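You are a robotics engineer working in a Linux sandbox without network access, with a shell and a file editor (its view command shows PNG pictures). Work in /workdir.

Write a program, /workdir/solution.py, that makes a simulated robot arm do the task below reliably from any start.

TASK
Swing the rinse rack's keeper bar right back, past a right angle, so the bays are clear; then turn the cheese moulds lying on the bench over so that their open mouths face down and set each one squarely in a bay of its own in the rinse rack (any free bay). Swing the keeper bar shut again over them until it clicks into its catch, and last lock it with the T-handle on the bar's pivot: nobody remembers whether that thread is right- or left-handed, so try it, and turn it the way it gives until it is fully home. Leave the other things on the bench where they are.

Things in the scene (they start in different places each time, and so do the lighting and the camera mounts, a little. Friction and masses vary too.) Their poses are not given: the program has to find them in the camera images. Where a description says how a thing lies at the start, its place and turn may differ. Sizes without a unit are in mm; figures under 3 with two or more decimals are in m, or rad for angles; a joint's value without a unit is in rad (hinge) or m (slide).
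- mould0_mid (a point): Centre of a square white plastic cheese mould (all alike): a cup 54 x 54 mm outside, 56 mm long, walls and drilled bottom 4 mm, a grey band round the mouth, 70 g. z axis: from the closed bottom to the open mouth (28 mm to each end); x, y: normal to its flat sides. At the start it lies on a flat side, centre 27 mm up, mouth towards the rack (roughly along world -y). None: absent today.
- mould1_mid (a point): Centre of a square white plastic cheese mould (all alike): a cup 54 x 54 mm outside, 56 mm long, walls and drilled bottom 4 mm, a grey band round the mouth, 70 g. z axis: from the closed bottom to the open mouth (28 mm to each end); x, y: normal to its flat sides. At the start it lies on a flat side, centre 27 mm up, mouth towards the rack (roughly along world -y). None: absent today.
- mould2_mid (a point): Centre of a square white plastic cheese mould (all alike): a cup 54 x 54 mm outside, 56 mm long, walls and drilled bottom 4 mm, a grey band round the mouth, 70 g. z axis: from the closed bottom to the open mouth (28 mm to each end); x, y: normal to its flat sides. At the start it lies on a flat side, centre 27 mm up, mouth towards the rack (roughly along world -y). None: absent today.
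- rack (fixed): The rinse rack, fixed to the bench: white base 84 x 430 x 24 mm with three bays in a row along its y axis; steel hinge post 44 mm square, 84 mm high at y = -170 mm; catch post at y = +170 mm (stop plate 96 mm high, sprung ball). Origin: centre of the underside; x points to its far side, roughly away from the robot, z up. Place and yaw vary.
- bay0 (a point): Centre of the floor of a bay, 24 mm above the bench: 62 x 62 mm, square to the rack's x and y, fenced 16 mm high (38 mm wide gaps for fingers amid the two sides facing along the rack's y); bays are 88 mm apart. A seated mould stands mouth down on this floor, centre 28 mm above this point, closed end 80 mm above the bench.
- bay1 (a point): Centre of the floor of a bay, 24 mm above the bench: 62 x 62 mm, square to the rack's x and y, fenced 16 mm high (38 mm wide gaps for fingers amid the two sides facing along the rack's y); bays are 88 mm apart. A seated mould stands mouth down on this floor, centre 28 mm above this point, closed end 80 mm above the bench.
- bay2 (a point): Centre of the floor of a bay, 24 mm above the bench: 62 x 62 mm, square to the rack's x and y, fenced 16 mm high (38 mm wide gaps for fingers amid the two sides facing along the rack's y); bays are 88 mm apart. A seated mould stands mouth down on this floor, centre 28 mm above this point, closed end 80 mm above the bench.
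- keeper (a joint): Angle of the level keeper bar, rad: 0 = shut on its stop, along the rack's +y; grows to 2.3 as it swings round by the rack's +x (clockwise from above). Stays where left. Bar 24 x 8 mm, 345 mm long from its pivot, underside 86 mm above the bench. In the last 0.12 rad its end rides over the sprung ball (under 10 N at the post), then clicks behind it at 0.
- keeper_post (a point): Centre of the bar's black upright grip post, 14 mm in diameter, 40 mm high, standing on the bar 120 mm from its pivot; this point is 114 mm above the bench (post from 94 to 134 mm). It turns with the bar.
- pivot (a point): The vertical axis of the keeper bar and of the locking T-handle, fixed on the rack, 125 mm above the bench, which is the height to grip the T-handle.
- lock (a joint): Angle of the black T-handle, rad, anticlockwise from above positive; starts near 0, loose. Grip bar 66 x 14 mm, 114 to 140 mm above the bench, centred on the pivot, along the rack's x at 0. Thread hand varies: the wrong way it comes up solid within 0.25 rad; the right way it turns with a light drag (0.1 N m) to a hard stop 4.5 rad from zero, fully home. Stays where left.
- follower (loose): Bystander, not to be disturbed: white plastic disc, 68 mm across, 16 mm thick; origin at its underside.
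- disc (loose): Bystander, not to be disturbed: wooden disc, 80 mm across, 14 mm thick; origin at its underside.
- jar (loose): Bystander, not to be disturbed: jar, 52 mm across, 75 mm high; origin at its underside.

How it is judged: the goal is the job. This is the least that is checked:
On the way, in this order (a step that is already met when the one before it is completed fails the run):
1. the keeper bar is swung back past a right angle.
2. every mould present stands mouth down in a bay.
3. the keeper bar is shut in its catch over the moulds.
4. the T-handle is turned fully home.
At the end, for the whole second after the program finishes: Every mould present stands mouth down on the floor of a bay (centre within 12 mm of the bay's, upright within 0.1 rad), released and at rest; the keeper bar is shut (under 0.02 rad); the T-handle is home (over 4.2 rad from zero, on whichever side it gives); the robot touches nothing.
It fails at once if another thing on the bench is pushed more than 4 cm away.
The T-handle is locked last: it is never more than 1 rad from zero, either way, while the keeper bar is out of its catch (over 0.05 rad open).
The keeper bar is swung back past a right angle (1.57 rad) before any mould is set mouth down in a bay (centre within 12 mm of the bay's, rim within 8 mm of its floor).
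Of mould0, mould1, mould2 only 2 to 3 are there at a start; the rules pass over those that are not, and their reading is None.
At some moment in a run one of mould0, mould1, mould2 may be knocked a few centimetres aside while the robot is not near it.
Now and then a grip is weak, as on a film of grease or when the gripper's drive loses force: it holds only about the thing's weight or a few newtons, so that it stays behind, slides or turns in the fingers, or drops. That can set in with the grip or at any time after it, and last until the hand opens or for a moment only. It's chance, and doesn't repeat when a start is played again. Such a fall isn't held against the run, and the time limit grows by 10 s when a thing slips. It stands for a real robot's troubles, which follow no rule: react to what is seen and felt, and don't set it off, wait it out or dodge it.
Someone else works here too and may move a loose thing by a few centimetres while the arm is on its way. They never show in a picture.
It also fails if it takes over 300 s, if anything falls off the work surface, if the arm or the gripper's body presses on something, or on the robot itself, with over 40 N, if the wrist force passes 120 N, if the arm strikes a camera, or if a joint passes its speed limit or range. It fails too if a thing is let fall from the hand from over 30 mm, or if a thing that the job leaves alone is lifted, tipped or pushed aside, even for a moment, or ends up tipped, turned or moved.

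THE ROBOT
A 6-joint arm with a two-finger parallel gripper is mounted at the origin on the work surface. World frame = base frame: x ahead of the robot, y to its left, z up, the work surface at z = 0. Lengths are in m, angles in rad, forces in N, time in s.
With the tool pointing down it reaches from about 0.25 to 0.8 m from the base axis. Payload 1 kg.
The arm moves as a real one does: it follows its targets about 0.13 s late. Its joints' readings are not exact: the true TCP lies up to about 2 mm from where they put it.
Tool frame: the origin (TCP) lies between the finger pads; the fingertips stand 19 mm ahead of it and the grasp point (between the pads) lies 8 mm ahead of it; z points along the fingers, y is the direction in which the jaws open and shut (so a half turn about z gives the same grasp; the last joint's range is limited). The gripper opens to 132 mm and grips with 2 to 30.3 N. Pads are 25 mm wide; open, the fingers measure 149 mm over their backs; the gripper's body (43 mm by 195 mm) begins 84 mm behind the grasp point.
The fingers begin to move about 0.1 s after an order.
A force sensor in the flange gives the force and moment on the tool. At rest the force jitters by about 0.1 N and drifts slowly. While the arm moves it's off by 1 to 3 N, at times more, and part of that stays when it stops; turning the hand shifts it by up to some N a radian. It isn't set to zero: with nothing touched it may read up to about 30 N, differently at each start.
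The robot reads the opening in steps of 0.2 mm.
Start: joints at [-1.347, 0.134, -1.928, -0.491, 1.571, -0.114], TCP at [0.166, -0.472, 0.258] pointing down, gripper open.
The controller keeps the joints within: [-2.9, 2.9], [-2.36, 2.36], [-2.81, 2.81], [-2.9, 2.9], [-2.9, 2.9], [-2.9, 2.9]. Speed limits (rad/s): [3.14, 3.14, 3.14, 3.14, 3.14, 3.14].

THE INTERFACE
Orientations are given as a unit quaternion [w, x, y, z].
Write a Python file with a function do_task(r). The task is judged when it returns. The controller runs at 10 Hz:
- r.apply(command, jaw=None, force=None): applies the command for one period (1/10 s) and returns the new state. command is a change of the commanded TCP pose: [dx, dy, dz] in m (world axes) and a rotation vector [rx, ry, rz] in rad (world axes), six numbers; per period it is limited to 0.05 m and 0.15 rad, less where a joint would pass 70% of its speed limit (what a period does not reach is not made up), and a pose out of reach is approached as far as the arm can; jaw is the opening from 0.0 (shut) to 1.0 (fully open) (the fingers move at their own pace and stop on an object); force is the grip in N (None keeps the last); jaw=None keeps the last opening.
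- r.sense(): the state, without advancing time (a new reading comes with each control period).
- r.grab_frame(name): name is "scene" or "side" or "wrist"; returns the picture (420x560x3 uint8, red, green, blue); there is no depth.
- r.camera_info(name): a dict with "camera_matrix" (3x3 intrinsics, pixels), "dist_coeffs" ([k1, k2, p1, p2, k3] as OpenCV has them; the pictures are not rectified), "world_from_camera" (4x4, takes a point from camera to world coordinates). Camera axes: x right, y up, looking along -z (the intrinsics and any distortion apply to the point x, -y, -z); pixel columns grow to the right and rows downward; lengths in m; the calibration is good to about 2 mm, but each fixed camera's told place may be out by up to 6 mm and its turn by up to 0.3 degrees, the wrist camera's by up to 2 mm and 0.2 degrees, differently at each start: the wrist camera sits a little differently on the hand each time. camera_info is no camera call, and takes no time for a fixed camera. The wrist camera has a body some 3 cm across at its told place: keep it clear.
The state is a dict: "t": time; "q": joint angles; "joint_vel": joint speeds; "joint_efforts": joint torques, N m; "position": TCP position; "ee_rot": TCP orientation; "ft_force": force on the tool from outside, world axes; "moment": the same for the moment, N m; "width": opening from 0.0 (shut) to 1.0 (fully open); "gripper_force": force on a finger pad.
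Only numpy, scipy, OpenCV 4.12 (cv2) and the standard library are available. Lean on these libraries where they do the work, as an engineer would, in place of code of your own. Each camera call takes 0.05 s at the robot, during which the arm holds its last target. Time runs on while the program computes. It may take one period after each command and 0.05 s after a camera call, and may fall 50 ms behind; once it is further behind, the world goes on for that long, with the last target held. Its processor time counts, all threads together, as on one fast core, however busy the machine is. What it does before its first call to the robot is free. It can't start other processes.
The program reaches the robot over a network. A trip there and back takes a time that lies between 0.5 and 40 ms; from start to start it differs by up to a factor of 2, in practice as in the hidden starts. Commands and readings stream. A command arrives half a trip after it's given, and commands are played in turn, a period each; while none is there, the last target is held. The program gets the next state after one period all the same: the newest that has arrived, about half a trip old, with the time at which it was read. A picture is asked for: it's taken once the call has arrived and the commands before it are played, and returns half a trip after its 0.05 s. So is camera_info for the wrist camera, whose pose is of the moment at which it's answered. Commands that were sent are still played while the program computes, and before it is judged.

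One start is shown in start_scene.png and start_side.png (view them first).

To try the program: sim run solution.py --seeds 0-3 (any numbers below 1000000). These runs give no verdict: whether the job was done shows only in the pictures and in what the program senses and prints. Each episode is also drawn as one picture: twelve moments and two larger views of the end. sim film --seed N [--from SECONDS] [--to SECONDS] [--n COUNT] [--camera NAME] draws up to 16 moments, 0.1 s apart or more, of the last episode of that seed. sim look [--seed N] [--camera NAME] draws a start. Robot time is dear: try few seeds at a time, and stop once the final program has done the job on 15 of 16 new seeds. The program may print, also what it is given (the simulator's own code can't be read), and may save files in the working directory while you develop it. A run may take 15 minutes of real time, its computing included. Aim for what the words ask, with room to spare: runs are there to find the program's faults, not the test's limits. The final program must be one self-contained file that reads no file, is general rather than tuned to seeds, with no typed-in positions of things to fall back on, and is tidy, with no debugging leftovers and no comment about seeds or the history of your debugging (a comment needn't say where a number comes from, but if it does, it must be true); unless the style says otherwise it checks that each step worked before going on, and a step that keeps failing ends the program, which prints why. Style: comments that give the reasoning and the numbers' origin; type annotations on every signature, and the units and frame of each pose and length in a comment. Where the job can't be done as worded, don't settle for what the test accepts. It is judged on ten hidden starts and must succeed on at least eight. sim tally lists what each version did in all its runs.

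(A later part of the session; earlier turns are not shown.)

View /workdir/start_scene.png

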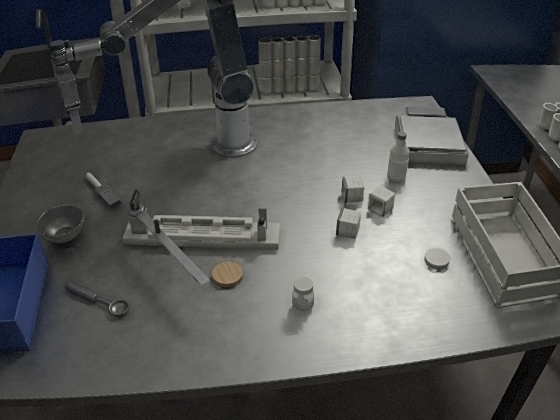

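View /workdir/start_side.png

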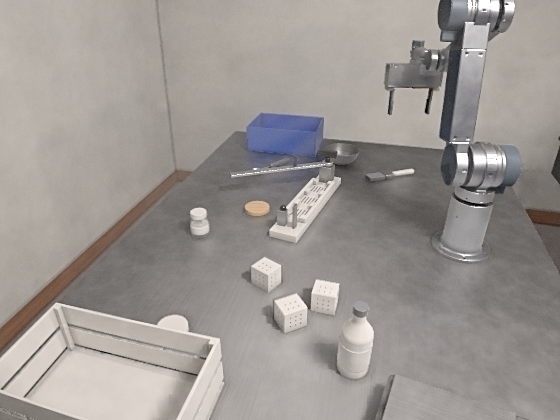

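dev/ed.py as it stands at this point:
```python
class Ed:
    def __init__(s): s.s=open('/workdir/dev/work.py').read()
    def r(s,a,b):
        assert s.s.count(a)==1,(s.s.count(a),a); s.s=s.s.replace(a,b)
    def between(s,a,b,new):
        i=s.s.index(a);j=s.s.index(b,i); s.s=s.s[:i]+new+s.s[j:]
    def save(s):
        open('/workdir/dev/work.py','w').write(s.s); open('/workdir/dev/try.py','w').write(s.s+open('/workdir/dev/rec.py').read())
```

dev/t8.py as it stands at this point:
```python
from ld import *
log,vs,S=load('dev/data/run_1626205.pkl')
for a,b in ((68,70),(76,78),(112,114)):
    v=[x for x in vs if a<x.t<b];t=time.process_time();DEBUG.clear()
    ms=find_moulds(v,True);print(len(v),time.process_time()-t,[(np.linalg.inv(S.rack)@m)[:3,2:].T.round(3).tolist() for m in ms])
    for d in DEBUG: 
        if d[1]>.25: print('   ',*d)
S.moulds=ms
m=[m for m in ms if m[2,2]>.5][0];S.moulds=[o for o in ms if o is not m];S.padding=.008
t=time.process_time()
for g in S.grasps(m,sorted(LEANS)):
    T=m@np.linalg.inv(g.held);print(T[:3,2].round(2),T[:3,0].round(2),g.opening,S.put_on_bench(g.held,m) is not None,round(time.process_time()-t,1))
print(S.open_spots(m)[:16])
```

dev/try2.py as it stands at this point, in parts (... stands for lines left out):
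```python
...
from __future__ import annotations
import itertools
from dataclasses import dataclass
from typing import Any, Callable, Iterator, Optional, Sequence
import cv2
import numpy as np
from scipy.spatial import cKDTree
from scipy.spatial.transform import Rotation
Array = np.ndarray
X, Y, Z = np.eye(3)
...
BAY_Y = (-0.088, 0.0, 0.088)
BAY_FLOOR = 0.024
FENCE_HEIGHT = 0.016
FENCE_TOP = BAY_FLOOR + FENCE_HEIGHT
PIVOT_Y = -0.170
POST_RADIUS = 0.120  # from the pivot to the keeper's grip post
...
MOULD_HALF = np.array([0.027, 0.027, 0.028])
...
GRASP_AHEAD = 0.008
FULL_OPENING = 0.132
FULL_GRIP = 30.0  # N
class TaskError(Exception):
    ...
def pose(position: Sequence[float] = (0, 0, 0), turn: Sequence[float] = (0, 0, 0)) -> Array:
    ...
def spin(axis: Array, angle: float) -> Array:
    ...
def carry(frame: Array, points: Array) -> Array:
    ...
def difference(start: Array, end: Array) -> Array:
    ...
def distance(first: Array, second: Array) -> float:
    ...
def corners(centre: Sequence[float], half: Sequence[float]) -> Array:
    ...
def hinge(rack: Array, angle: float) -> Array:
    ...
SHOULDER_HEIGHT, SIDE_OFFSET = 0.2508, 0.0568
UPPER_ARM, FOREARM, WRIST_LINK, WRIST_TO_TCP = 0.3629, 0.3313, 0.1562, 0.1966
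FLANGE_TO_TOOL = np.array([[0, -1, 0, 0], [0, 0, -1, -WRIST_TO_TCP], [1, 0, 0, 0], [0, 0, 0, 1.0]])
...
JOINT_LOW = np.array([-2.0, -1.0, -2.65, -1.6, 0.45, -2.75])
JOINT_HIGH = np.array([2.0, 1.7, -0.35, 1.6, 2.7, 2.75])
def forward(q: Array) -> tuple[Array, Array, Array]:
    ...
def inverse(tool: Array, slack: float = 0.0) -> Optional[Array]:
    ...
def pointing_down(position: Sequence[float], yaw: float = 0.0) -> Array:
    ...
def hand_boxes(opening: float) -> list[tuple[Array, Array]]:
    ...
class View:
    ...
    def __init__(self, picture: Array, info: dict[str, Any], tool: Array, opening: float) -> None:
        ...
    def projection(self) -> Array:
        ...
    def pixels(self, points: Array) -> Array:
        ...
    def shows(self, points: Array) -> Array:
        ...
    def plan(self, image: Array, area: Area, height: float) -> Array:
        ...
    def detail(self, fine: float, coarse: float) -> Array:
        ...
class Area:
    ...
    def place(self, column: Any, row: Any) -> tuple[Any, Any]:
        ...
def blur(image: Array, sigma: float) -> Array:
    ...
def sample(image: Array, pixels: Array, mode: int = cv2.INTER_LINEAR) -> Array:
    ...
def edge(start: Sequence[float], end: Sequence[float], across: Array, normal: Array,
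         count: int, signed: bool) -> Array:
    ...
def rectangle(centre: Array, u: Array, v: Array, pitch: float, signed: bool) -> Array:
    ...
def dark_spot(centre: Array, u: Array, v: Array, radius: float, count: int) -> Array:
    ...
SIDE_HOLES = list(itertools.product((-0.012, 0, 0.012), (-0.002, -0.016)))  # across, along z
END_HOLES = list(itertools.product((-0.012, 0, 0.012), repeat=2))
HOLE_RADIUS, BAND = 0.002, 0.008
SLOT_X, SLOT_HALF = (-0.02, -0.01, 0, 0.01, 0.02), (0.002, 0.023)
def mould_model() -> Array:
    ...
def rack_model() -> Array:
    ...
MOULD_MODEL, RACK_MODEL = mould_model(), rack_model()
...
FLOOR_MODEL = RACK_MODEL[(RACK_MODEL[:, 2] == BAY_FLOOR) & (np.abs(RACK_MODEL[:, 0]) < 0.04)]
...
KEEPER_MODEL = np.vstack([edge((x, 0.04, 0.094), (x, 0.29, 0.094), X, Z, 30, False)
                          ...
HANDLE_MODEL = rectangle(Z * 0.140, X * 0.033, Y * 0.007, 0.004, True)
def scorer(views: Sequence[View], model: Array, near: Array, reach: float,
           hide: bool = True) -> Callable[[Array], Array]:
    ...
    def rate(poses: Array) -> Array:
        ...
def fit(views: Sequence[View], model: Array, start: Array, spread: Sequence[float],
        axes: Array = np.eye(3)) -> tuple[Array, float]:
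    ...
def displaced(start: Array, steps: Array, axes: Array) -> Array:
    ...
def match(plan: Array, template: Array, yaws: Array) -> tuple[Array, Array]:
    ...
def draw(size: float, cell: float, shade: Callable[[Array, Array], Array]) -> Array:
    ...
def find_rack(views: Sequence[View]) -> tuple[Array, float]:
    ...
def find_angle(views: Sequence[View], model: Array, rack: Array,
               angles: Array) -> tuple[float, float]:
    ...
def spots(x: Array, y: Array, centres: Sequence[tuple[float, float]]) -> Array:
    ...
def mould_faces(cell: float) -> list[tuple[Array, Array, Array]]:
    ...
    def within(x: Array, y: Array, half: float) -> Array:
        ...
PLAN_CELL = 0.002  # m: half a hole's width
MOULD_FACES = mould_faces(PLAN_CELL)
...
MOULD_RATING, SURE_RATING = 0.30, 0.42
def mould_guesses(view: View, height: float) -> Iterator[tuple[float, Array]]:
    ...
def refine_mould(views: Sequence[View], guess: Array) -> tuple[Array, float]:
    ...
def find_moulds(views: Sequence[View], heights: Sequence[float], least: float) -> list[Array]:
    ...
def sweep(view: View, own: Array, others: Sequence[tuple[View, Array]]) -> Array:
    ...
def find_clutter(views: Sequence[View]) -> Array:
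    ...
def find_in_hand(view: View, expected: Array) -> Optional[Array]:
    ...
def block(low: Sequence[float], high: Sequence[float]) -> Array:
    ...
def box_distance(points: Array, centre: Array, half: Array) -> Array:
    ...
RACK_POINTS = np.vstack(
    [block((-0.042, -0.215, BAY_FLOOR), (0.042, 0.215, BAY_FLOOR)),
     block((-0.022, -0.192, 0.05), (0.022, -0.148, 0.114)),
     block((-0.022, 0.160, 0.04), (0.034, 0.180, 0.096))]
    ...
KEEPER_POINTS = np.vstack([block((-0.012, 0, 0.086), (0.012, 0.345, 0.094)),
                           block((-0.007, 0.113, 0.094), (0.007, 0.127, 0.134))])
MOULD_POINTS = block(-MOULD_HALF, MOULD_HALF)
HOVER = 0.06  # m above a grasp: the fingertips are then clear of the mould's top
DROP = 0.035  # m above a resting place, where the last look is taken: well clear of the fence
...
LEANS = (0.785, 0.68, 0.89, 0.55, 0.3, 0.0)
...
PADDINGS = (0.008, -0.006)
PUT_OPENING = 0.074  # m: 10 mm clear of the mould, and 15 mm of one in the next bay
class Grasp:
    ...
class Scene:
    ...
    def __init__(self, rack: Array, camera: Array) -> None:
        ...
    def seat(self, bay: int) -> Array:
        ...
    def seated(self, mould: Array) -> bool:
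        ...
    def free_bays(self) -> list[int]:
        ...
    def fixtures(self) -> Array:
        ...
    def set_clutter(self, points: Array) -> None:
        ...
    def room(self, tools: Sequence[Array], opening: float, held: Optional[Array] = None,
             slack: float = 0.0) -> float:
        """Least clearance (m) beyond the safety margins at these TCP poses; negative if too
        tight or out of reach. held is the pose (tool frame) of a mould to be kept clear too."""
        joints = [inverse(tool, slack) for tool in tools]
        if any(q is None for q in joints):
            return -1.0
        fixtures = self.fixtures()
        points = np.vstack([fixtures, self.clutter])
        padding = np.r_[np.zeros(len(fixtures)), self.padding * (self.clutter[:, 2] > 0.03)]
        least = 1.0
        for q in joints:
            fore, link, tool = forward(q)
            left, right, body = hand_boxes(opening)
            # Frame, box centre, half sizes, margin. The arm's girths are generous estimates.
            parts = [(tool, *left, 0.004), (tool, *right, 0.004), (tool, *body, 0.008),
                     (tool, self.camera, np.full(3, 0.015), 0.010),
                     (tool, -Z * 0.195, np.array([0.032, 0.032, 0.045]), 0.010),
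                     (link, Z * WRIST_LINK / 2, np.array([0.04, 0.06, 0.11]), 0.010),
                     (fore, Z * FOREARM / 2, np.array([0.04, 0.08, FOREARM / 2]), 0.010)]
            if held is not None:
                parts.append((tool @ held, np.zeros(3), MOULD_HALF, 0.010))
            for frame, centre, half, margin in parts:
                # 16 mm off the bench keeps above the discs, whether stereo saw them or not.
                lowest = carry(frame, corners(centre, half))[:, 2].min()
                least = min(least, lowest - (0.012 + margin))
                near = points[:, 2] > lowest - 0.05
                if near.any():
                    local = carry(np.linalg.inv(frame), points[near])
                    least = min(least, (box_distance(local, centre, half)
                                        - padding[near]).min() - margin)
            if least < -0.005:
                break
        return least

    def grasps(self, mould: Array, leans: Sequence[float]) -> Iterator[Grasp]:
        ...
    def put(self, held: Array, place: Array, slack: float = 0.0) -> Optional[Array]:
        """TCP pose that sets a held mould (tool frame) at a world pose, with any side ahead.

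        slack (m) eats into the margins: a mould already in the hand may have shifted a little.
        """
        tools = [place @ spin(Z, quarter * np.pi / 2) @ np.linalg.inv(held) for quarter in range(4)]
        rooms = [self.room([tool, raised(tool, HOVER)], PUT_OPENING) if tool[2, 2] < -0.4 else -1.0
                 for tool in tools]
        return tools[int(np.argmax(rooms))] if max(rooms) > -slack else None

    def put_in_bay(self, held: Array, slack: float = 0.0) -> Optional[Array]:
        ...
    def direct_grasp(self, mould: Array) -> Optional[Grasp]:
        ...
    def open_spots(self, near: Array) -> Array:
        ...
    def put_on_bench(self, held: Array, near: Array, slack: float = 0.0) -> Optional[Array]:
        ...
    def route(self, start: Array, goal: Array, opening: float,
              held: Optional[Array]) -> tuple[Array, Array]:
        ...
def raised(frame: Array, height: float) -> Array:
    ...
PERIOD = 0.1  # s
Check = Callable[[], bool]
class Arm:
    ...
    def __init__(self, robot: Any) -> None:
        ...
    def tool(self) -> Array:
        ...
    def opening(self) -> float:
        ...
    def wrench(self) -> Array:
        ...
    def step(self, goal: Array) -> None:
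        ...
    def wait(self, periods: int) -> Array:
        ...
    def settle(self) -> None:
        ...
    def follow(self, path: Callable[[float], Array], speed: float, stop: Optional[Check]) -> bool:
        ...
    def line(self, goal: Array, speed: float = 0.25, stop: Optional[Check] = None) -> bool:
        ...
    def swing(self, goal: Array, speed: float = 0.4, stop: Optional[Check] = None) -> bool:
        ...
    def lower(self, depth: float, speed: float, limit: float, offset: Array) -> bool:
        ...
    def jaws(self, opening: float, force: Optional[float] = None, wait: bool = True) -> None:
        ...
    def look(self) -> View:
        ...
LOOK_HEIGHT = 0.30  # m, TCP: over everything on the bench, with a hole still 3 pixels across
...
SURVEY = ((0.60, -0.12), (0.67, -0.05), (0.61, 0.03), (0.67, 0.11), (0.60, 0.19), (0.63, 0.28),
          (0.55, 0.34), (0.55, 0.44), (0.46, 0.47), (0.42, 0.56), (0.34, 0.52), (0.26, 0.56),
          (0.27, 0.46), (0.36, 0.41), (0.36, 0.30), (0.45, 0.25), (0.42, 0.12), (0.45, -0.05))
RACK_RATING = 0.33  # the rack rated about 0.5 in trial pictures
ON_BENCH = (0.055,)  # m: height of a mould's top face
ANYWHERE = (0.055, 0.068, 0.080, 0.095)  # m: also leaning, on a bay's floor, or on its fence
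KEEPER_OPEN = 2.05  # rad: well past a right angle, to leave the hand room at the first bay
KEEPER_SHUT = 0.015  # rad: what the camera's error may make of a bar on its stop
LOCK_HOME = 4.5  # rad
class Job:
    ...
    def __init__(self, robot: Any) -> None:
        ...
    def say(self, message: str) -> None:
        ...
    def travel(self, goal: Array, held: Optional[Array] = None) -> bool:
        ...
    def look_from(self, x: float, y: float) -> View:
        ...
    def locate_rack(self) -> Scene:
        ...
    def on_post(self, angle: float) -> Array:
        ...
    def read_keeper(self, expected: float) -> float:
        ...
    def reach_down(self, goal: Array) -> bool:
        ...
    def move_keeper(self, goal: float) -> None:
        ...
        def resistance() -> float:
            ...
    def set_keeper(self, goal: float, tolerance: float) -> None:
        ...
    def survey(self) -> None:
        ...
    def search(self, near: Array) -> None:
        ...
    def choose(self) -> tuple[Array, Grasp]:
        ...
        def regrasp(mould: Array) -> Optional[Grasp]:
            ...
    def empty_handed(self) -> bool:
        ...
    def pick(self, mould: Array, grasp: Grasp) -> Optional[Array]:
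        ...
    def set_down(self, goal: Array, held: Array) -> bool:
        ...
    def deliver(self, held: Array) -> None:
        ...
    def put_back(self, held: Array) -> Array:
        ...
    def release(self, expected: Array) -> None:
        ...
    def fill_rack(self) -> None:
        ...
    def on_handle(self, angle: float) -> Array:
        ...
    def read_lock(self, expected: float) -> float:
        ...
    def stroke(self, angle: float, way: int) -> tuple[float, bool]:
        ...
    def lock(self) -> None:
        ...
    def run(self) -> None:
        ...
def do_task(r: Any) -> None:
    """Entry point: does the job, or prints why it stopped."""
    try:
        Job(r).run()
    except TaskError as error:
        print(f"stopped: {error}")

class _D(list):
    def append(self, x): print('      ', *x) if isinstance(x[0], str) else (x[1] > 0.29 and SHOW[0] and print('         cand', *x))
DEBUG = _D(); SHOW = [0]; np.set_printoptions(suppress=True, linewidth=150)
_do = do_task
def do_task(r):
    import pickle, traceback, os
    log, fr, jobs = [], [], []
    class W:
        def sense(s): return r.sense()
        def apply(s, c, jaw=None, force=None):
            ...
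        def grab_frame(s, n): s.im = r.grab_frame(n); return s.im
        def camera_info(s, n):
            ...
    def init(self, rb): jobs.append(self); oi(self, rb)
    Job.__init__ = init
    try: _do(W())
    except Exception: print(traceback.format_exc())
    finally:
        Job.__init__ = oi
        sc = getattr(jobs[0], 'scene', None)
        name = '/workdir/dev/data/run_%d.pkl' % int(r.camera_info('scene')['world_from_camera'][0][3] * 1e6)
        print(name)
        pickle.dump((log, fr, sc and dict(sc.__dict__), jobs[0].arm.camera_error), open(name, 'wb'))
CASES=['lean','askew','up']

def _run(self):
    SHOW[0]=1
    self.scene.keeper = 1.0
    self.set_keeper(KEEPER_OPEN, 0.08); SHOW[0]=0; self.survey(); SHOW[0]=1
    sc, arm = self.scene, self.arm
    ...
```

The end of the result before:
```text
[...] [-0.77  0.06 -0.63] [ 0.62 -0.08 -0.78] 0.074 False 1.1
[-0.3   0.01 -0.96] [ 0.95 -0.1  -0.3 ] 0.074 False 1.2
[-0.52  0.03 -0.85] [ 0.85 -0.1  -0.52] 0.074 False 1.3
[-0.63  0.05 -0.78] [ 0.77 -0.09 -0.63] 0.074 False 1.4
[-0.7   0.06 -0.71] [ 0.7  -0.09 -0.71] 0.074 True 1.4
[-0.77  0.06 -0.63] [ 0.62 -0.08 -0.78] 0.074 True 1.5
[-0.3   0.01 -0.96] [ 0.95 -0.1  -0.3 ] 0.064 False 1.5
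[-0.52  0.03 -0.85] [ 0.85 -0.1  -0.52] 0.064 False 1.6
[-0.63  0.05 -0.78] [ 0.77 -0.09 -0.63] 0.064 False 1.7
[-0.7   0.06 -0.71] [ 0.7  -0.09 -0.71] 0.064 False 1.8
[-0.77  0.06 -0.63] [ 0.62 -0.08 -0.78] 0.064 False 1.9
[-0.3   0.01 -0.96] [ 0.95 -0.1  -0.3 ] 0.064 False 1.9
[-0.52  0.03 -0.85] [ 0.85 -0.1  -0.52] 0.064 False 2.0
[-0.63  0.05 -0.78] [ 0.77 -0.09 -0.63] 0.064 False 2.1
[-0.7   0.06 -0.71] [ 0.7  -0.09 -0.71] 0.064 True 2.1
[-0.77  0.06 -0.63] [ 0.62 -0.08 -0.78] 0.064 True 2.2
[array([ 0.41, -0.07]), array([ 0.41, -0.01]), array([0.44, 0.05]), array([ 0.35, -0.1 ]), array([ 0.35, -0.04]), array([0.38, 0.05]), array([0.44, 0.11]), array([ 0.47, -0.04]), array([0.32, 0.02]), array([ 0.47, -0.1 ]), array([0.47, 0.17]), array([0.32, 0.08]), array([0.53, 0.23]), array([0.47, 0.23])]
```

```bash
cd /workdir; cat > dev/e9.py <<'E'
from ed import Ed
e=Ed()
e.r('''             slack: float = 0.0) -> float:''','''             slack: float = 0.0, floor: float = 0.012) -> float:''')
e.r('''tight or out of reach. held is the pose (tool frame) of a mould to be kept clear too."""''','''tight or out of reach.

        held is the pose (tool frame) of a mould to be kept clear too, and slack (rad) widens the
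        joints' ranges. Nothing may come nearer the bench than floor (m) plus its margin: by
        default that keeps the fingertips above the discs, whether stereo saw them or not.
        """''')
e.r("                # 16 mm off the bench keeps above the discs, whether stereo saw them or not.\n","")
e.r("(0.012 + margin)","floor - margin")
e.r('''        rooms = [self.room([tool, raised(tool, HOVER)], PUT_OPENING) if tool[2, 2] < -0.4 else -1.0
                 for tool in tools]''','''        # There is no disc where a mould is put, so the fingers may go lower than elsewhere.
        rooms = [self.room([tool, raised(tool, HOVER)], PUT_OPENING, floor=0.002)
                 if tool[2, 2] < -0.4 else -1.0 for tool in tools]''')
e.save()
E
python3 dev/e9.py; OMP_NUM_THREADS=1 python3 dev/t8.py | grep -E '0.09 '
(cat dev/try.py; echo "CASES=['lean','askew','up']"; cat dev/awk.py) | sed 's/x\[1\] > 0.29 and SHOW/x[1] > 0.45 and SHOW/' > dev/try2.py; sim run dev/try2.py --seeds 6
```

```text
[-0.3   0.01 -0.96] [ 0.95 -0.1  -0.3 ] 0.09 True 0.0
[-0.52  0.03 -0.85] [ 0.85 -0.1  -0.52] 0.09 True 0.1
[-0.63  0.05 -0.78] [ 0.77 -0.09 -0.63] 0.09 True 0.1
[-0.7   0.06 -0.71] [ 0.7  -0.09 -0.71] 0.09 True 0.2
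[-0.77  0.06 -0.63] [ 0.62 -0.08 -0.78] 0.09 True 0.2
[-0.3   0.01 -0.96] [ 0.95 -0.1  -0.3 ] 0.09 True 0.2
[-0.52  0.03 -0.85] [ 0.85 -0.1  -0.52] 0.09 True 0.3
[-0.63  0.05 -0.78] [ 0.77 -0.09 -0.63] 0.09 True 0.3
[-0.7   0.06 -0.71] [ 0.7  -0.09 -0.71] 0.09 True 0.4
[-0.77  0.06 -0.63] [ 0.62 -0.08 -0.78] 0.09 True 0.4
[-0.63  0.05 -0.78] [ 0.77 -0.09 -0.63] 0.074 True 0.5
[-0.7   0.06 -0.71] [ 0.7  -0.09 -0.71] 0.074 True 0.6
[-0.63  0.05 -0.78] [ 0.77 -0.09 -0.63] 0.074 True 0.7
[-0.7   0.06 -0.71] [ 0.7  -0.09 -0.71] 0.074 True 0.8
[-0.63  0.05 -0.78] [ 0.77 -0.09 -0.63] 0.064 True 0.9
[-0.7   0.06 -0.71] [ 0.7  -0.09 -0.71] 0.064 True 1.0
[-0.63  0.05 -0.78] [ 0.77 -0.09 -0.63] 0.064 True 1.1
[-0.7   0.06 -0.71] [ 0.7  -0.09 -0.71] 0.064 True 1.2
seed 6: ran (136.36 s, 9.92 s of it while the program computed)
  peaks (forces smoothed over 0.04 s; joint_speed as a share of its limit): {'wrist_N': 24.69, 'joint_speed': 0.45}; upsets: ['mould0 knocked at 21.8 s']
  printed:
           cal [475.1  -5.4  -0.4  -1.6   1.5] [ 0.  -0.1 -0.6  0.   0.1  0.6 -0.1 -0.1 -0. ] [-0.0499 -0.0488 -0.0484]
           keeper -0.9820000000000009 0.433956022615786
           keeper -2.0200000000000022 0.4627640335648148
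      24.5 s  the keeper stands at 2.020 rad
      45.8 s  found 3 moulds
           hover 0.61 [-0.1 -0.2  0.   0.   0.   1.7]
           there 0.6 [ 0.2 -0.2  0.  -0.   0.  -1. ]
      64.7 s  CASE lean
             cand 0.52 0.61 False [0.6032 0.1602 0.027 ] [-0.28 -0.96 -0.  ]
             cand 0.38 0.52 False [0.3601 0.4272 0.027 ] [ 0.09 -1.   -0.  ]
             cand 0.38 0.54 True [0.3567 0.434  0.0187] [ 0.11 -0.99 -0.02]
           relabel 0.55 [0.3562 0.4348 0.0177] [ 0.11 -0.99 -0.02]
           relabel 0.58 [0.4823 0.0748 0.0614] [ 0.42 -0.11 -0.9 ]
           hover 0.62 [  0.7   1.   -0.9   9.2 -45.3 -10.9]
           there 0.62 [   4.8   -2.7   -2.4  -77.2 -156.    46.7]
           hand 0.68 [ 0.1 -0.2  1.7  0.   2.  -0. ]
           hand 0.66 [ 0.3 -0.3 -0.7 -0.  -8.9 -0. ]
           set -0.0017 [-0.19  0.75  2.05  0.02  0.29 -0.11]
           released 0.49 [   6.    -2.1   -8.1  -41.9 -424.9   75.8]
             cand 0.53 0.62 False [ 0.4711 -0.0945  0.052 ] [ 0. -0. -1.]
           hover 0.61 [  0.4   0.4   0.    0.    0.  -17.5]
           there 0.56 [-0.1  0.1  0.  -0.   0.  13.9]
      95.2 s  CASE askew
             cand 0.63 0.61 False [ 0.4716 -0.0948  0.052 ] [-0.  0. -1.]
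           relabel 0.31 [0.4848 0.0944 0.0566] [ 0.12 -0.18  0.98]
           relabel 0.43 [0.0911 0.0184 0.0363] [ 0.92  0.13 -0.37]
           hover 0.48 [ -3.9  -2.2   3.3 -55.3 111.2  44.2]
           there 0.54 [ -0.3   0.7   1.6 -15.1  26.5 -12.3]
           hand 0.59 [ 0.7 -0.3  0.2 -0.   5.7 -0. ]
           hand 0.6 [ 0.6 -0.2 -1.9 -0.   8.6  0. ]
           set 0.0007 [-3.59 -0.54 14.68  2.42 -0.08  0.59]
           released 0.6 [-0.7  0.1 -0.8 -5.9  4.5  9.5]
     115.1 s  set a mould down to grasp it another way
           hover 0.61 [ 0.3 -1.9 -0.8 -5.9  4.4 12.8]
           there 0.62 [ 0.3 -0.   0.   0.   0.   3.1]
           hand 0.66 [-0.4 -0.4 -0.   0.  16.2  0. ]
           hand 0.66 [-0.4 -0.3  1.   0.  -0.7 -0. ]
           set -0.0002 [-2.94  0.53 12.49 -0.04  1.89 -0.1 ]
           released 0.46 [ 1.4  0.1  0.3  0.3  2.8 -1.8]
     134.6 s  set a mould in a bay
    Traceback (most recent call last):
      File "/workdir/dev/try2.py", line 1394, in do_task
        try: _do(W())
             ~~~^^^^^
      File "/workdir/dev/try2.py", line 1373, in do_task
        Job(r).run()
        ~~~~~~~~~~^^
      File "/workdir/dev/try2.py", line 1420, in _run
        g,goal=next((g,sc.put(g.held,t)) for g in sc.grasps(m,(0,.3,.785,.68)) for t in tg if sc.put(g.held,t) is not None)
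               ~~~~^^^^^^^^^^^^^^^^^^^^^^^^^^^^^^^^^^^^^^^^^^^^^^^^^^^^^^^^^^^^^^^^^^^^^^^^^^^^^^^^^^^^^^^^^^^^^^^^^^^^^^^^
    StopIteration
    
    /workdir/dev/data/run_1627867.pkl
seed 6 drawn, picture: /workdir/pics/film_23_6.png
1 run
```

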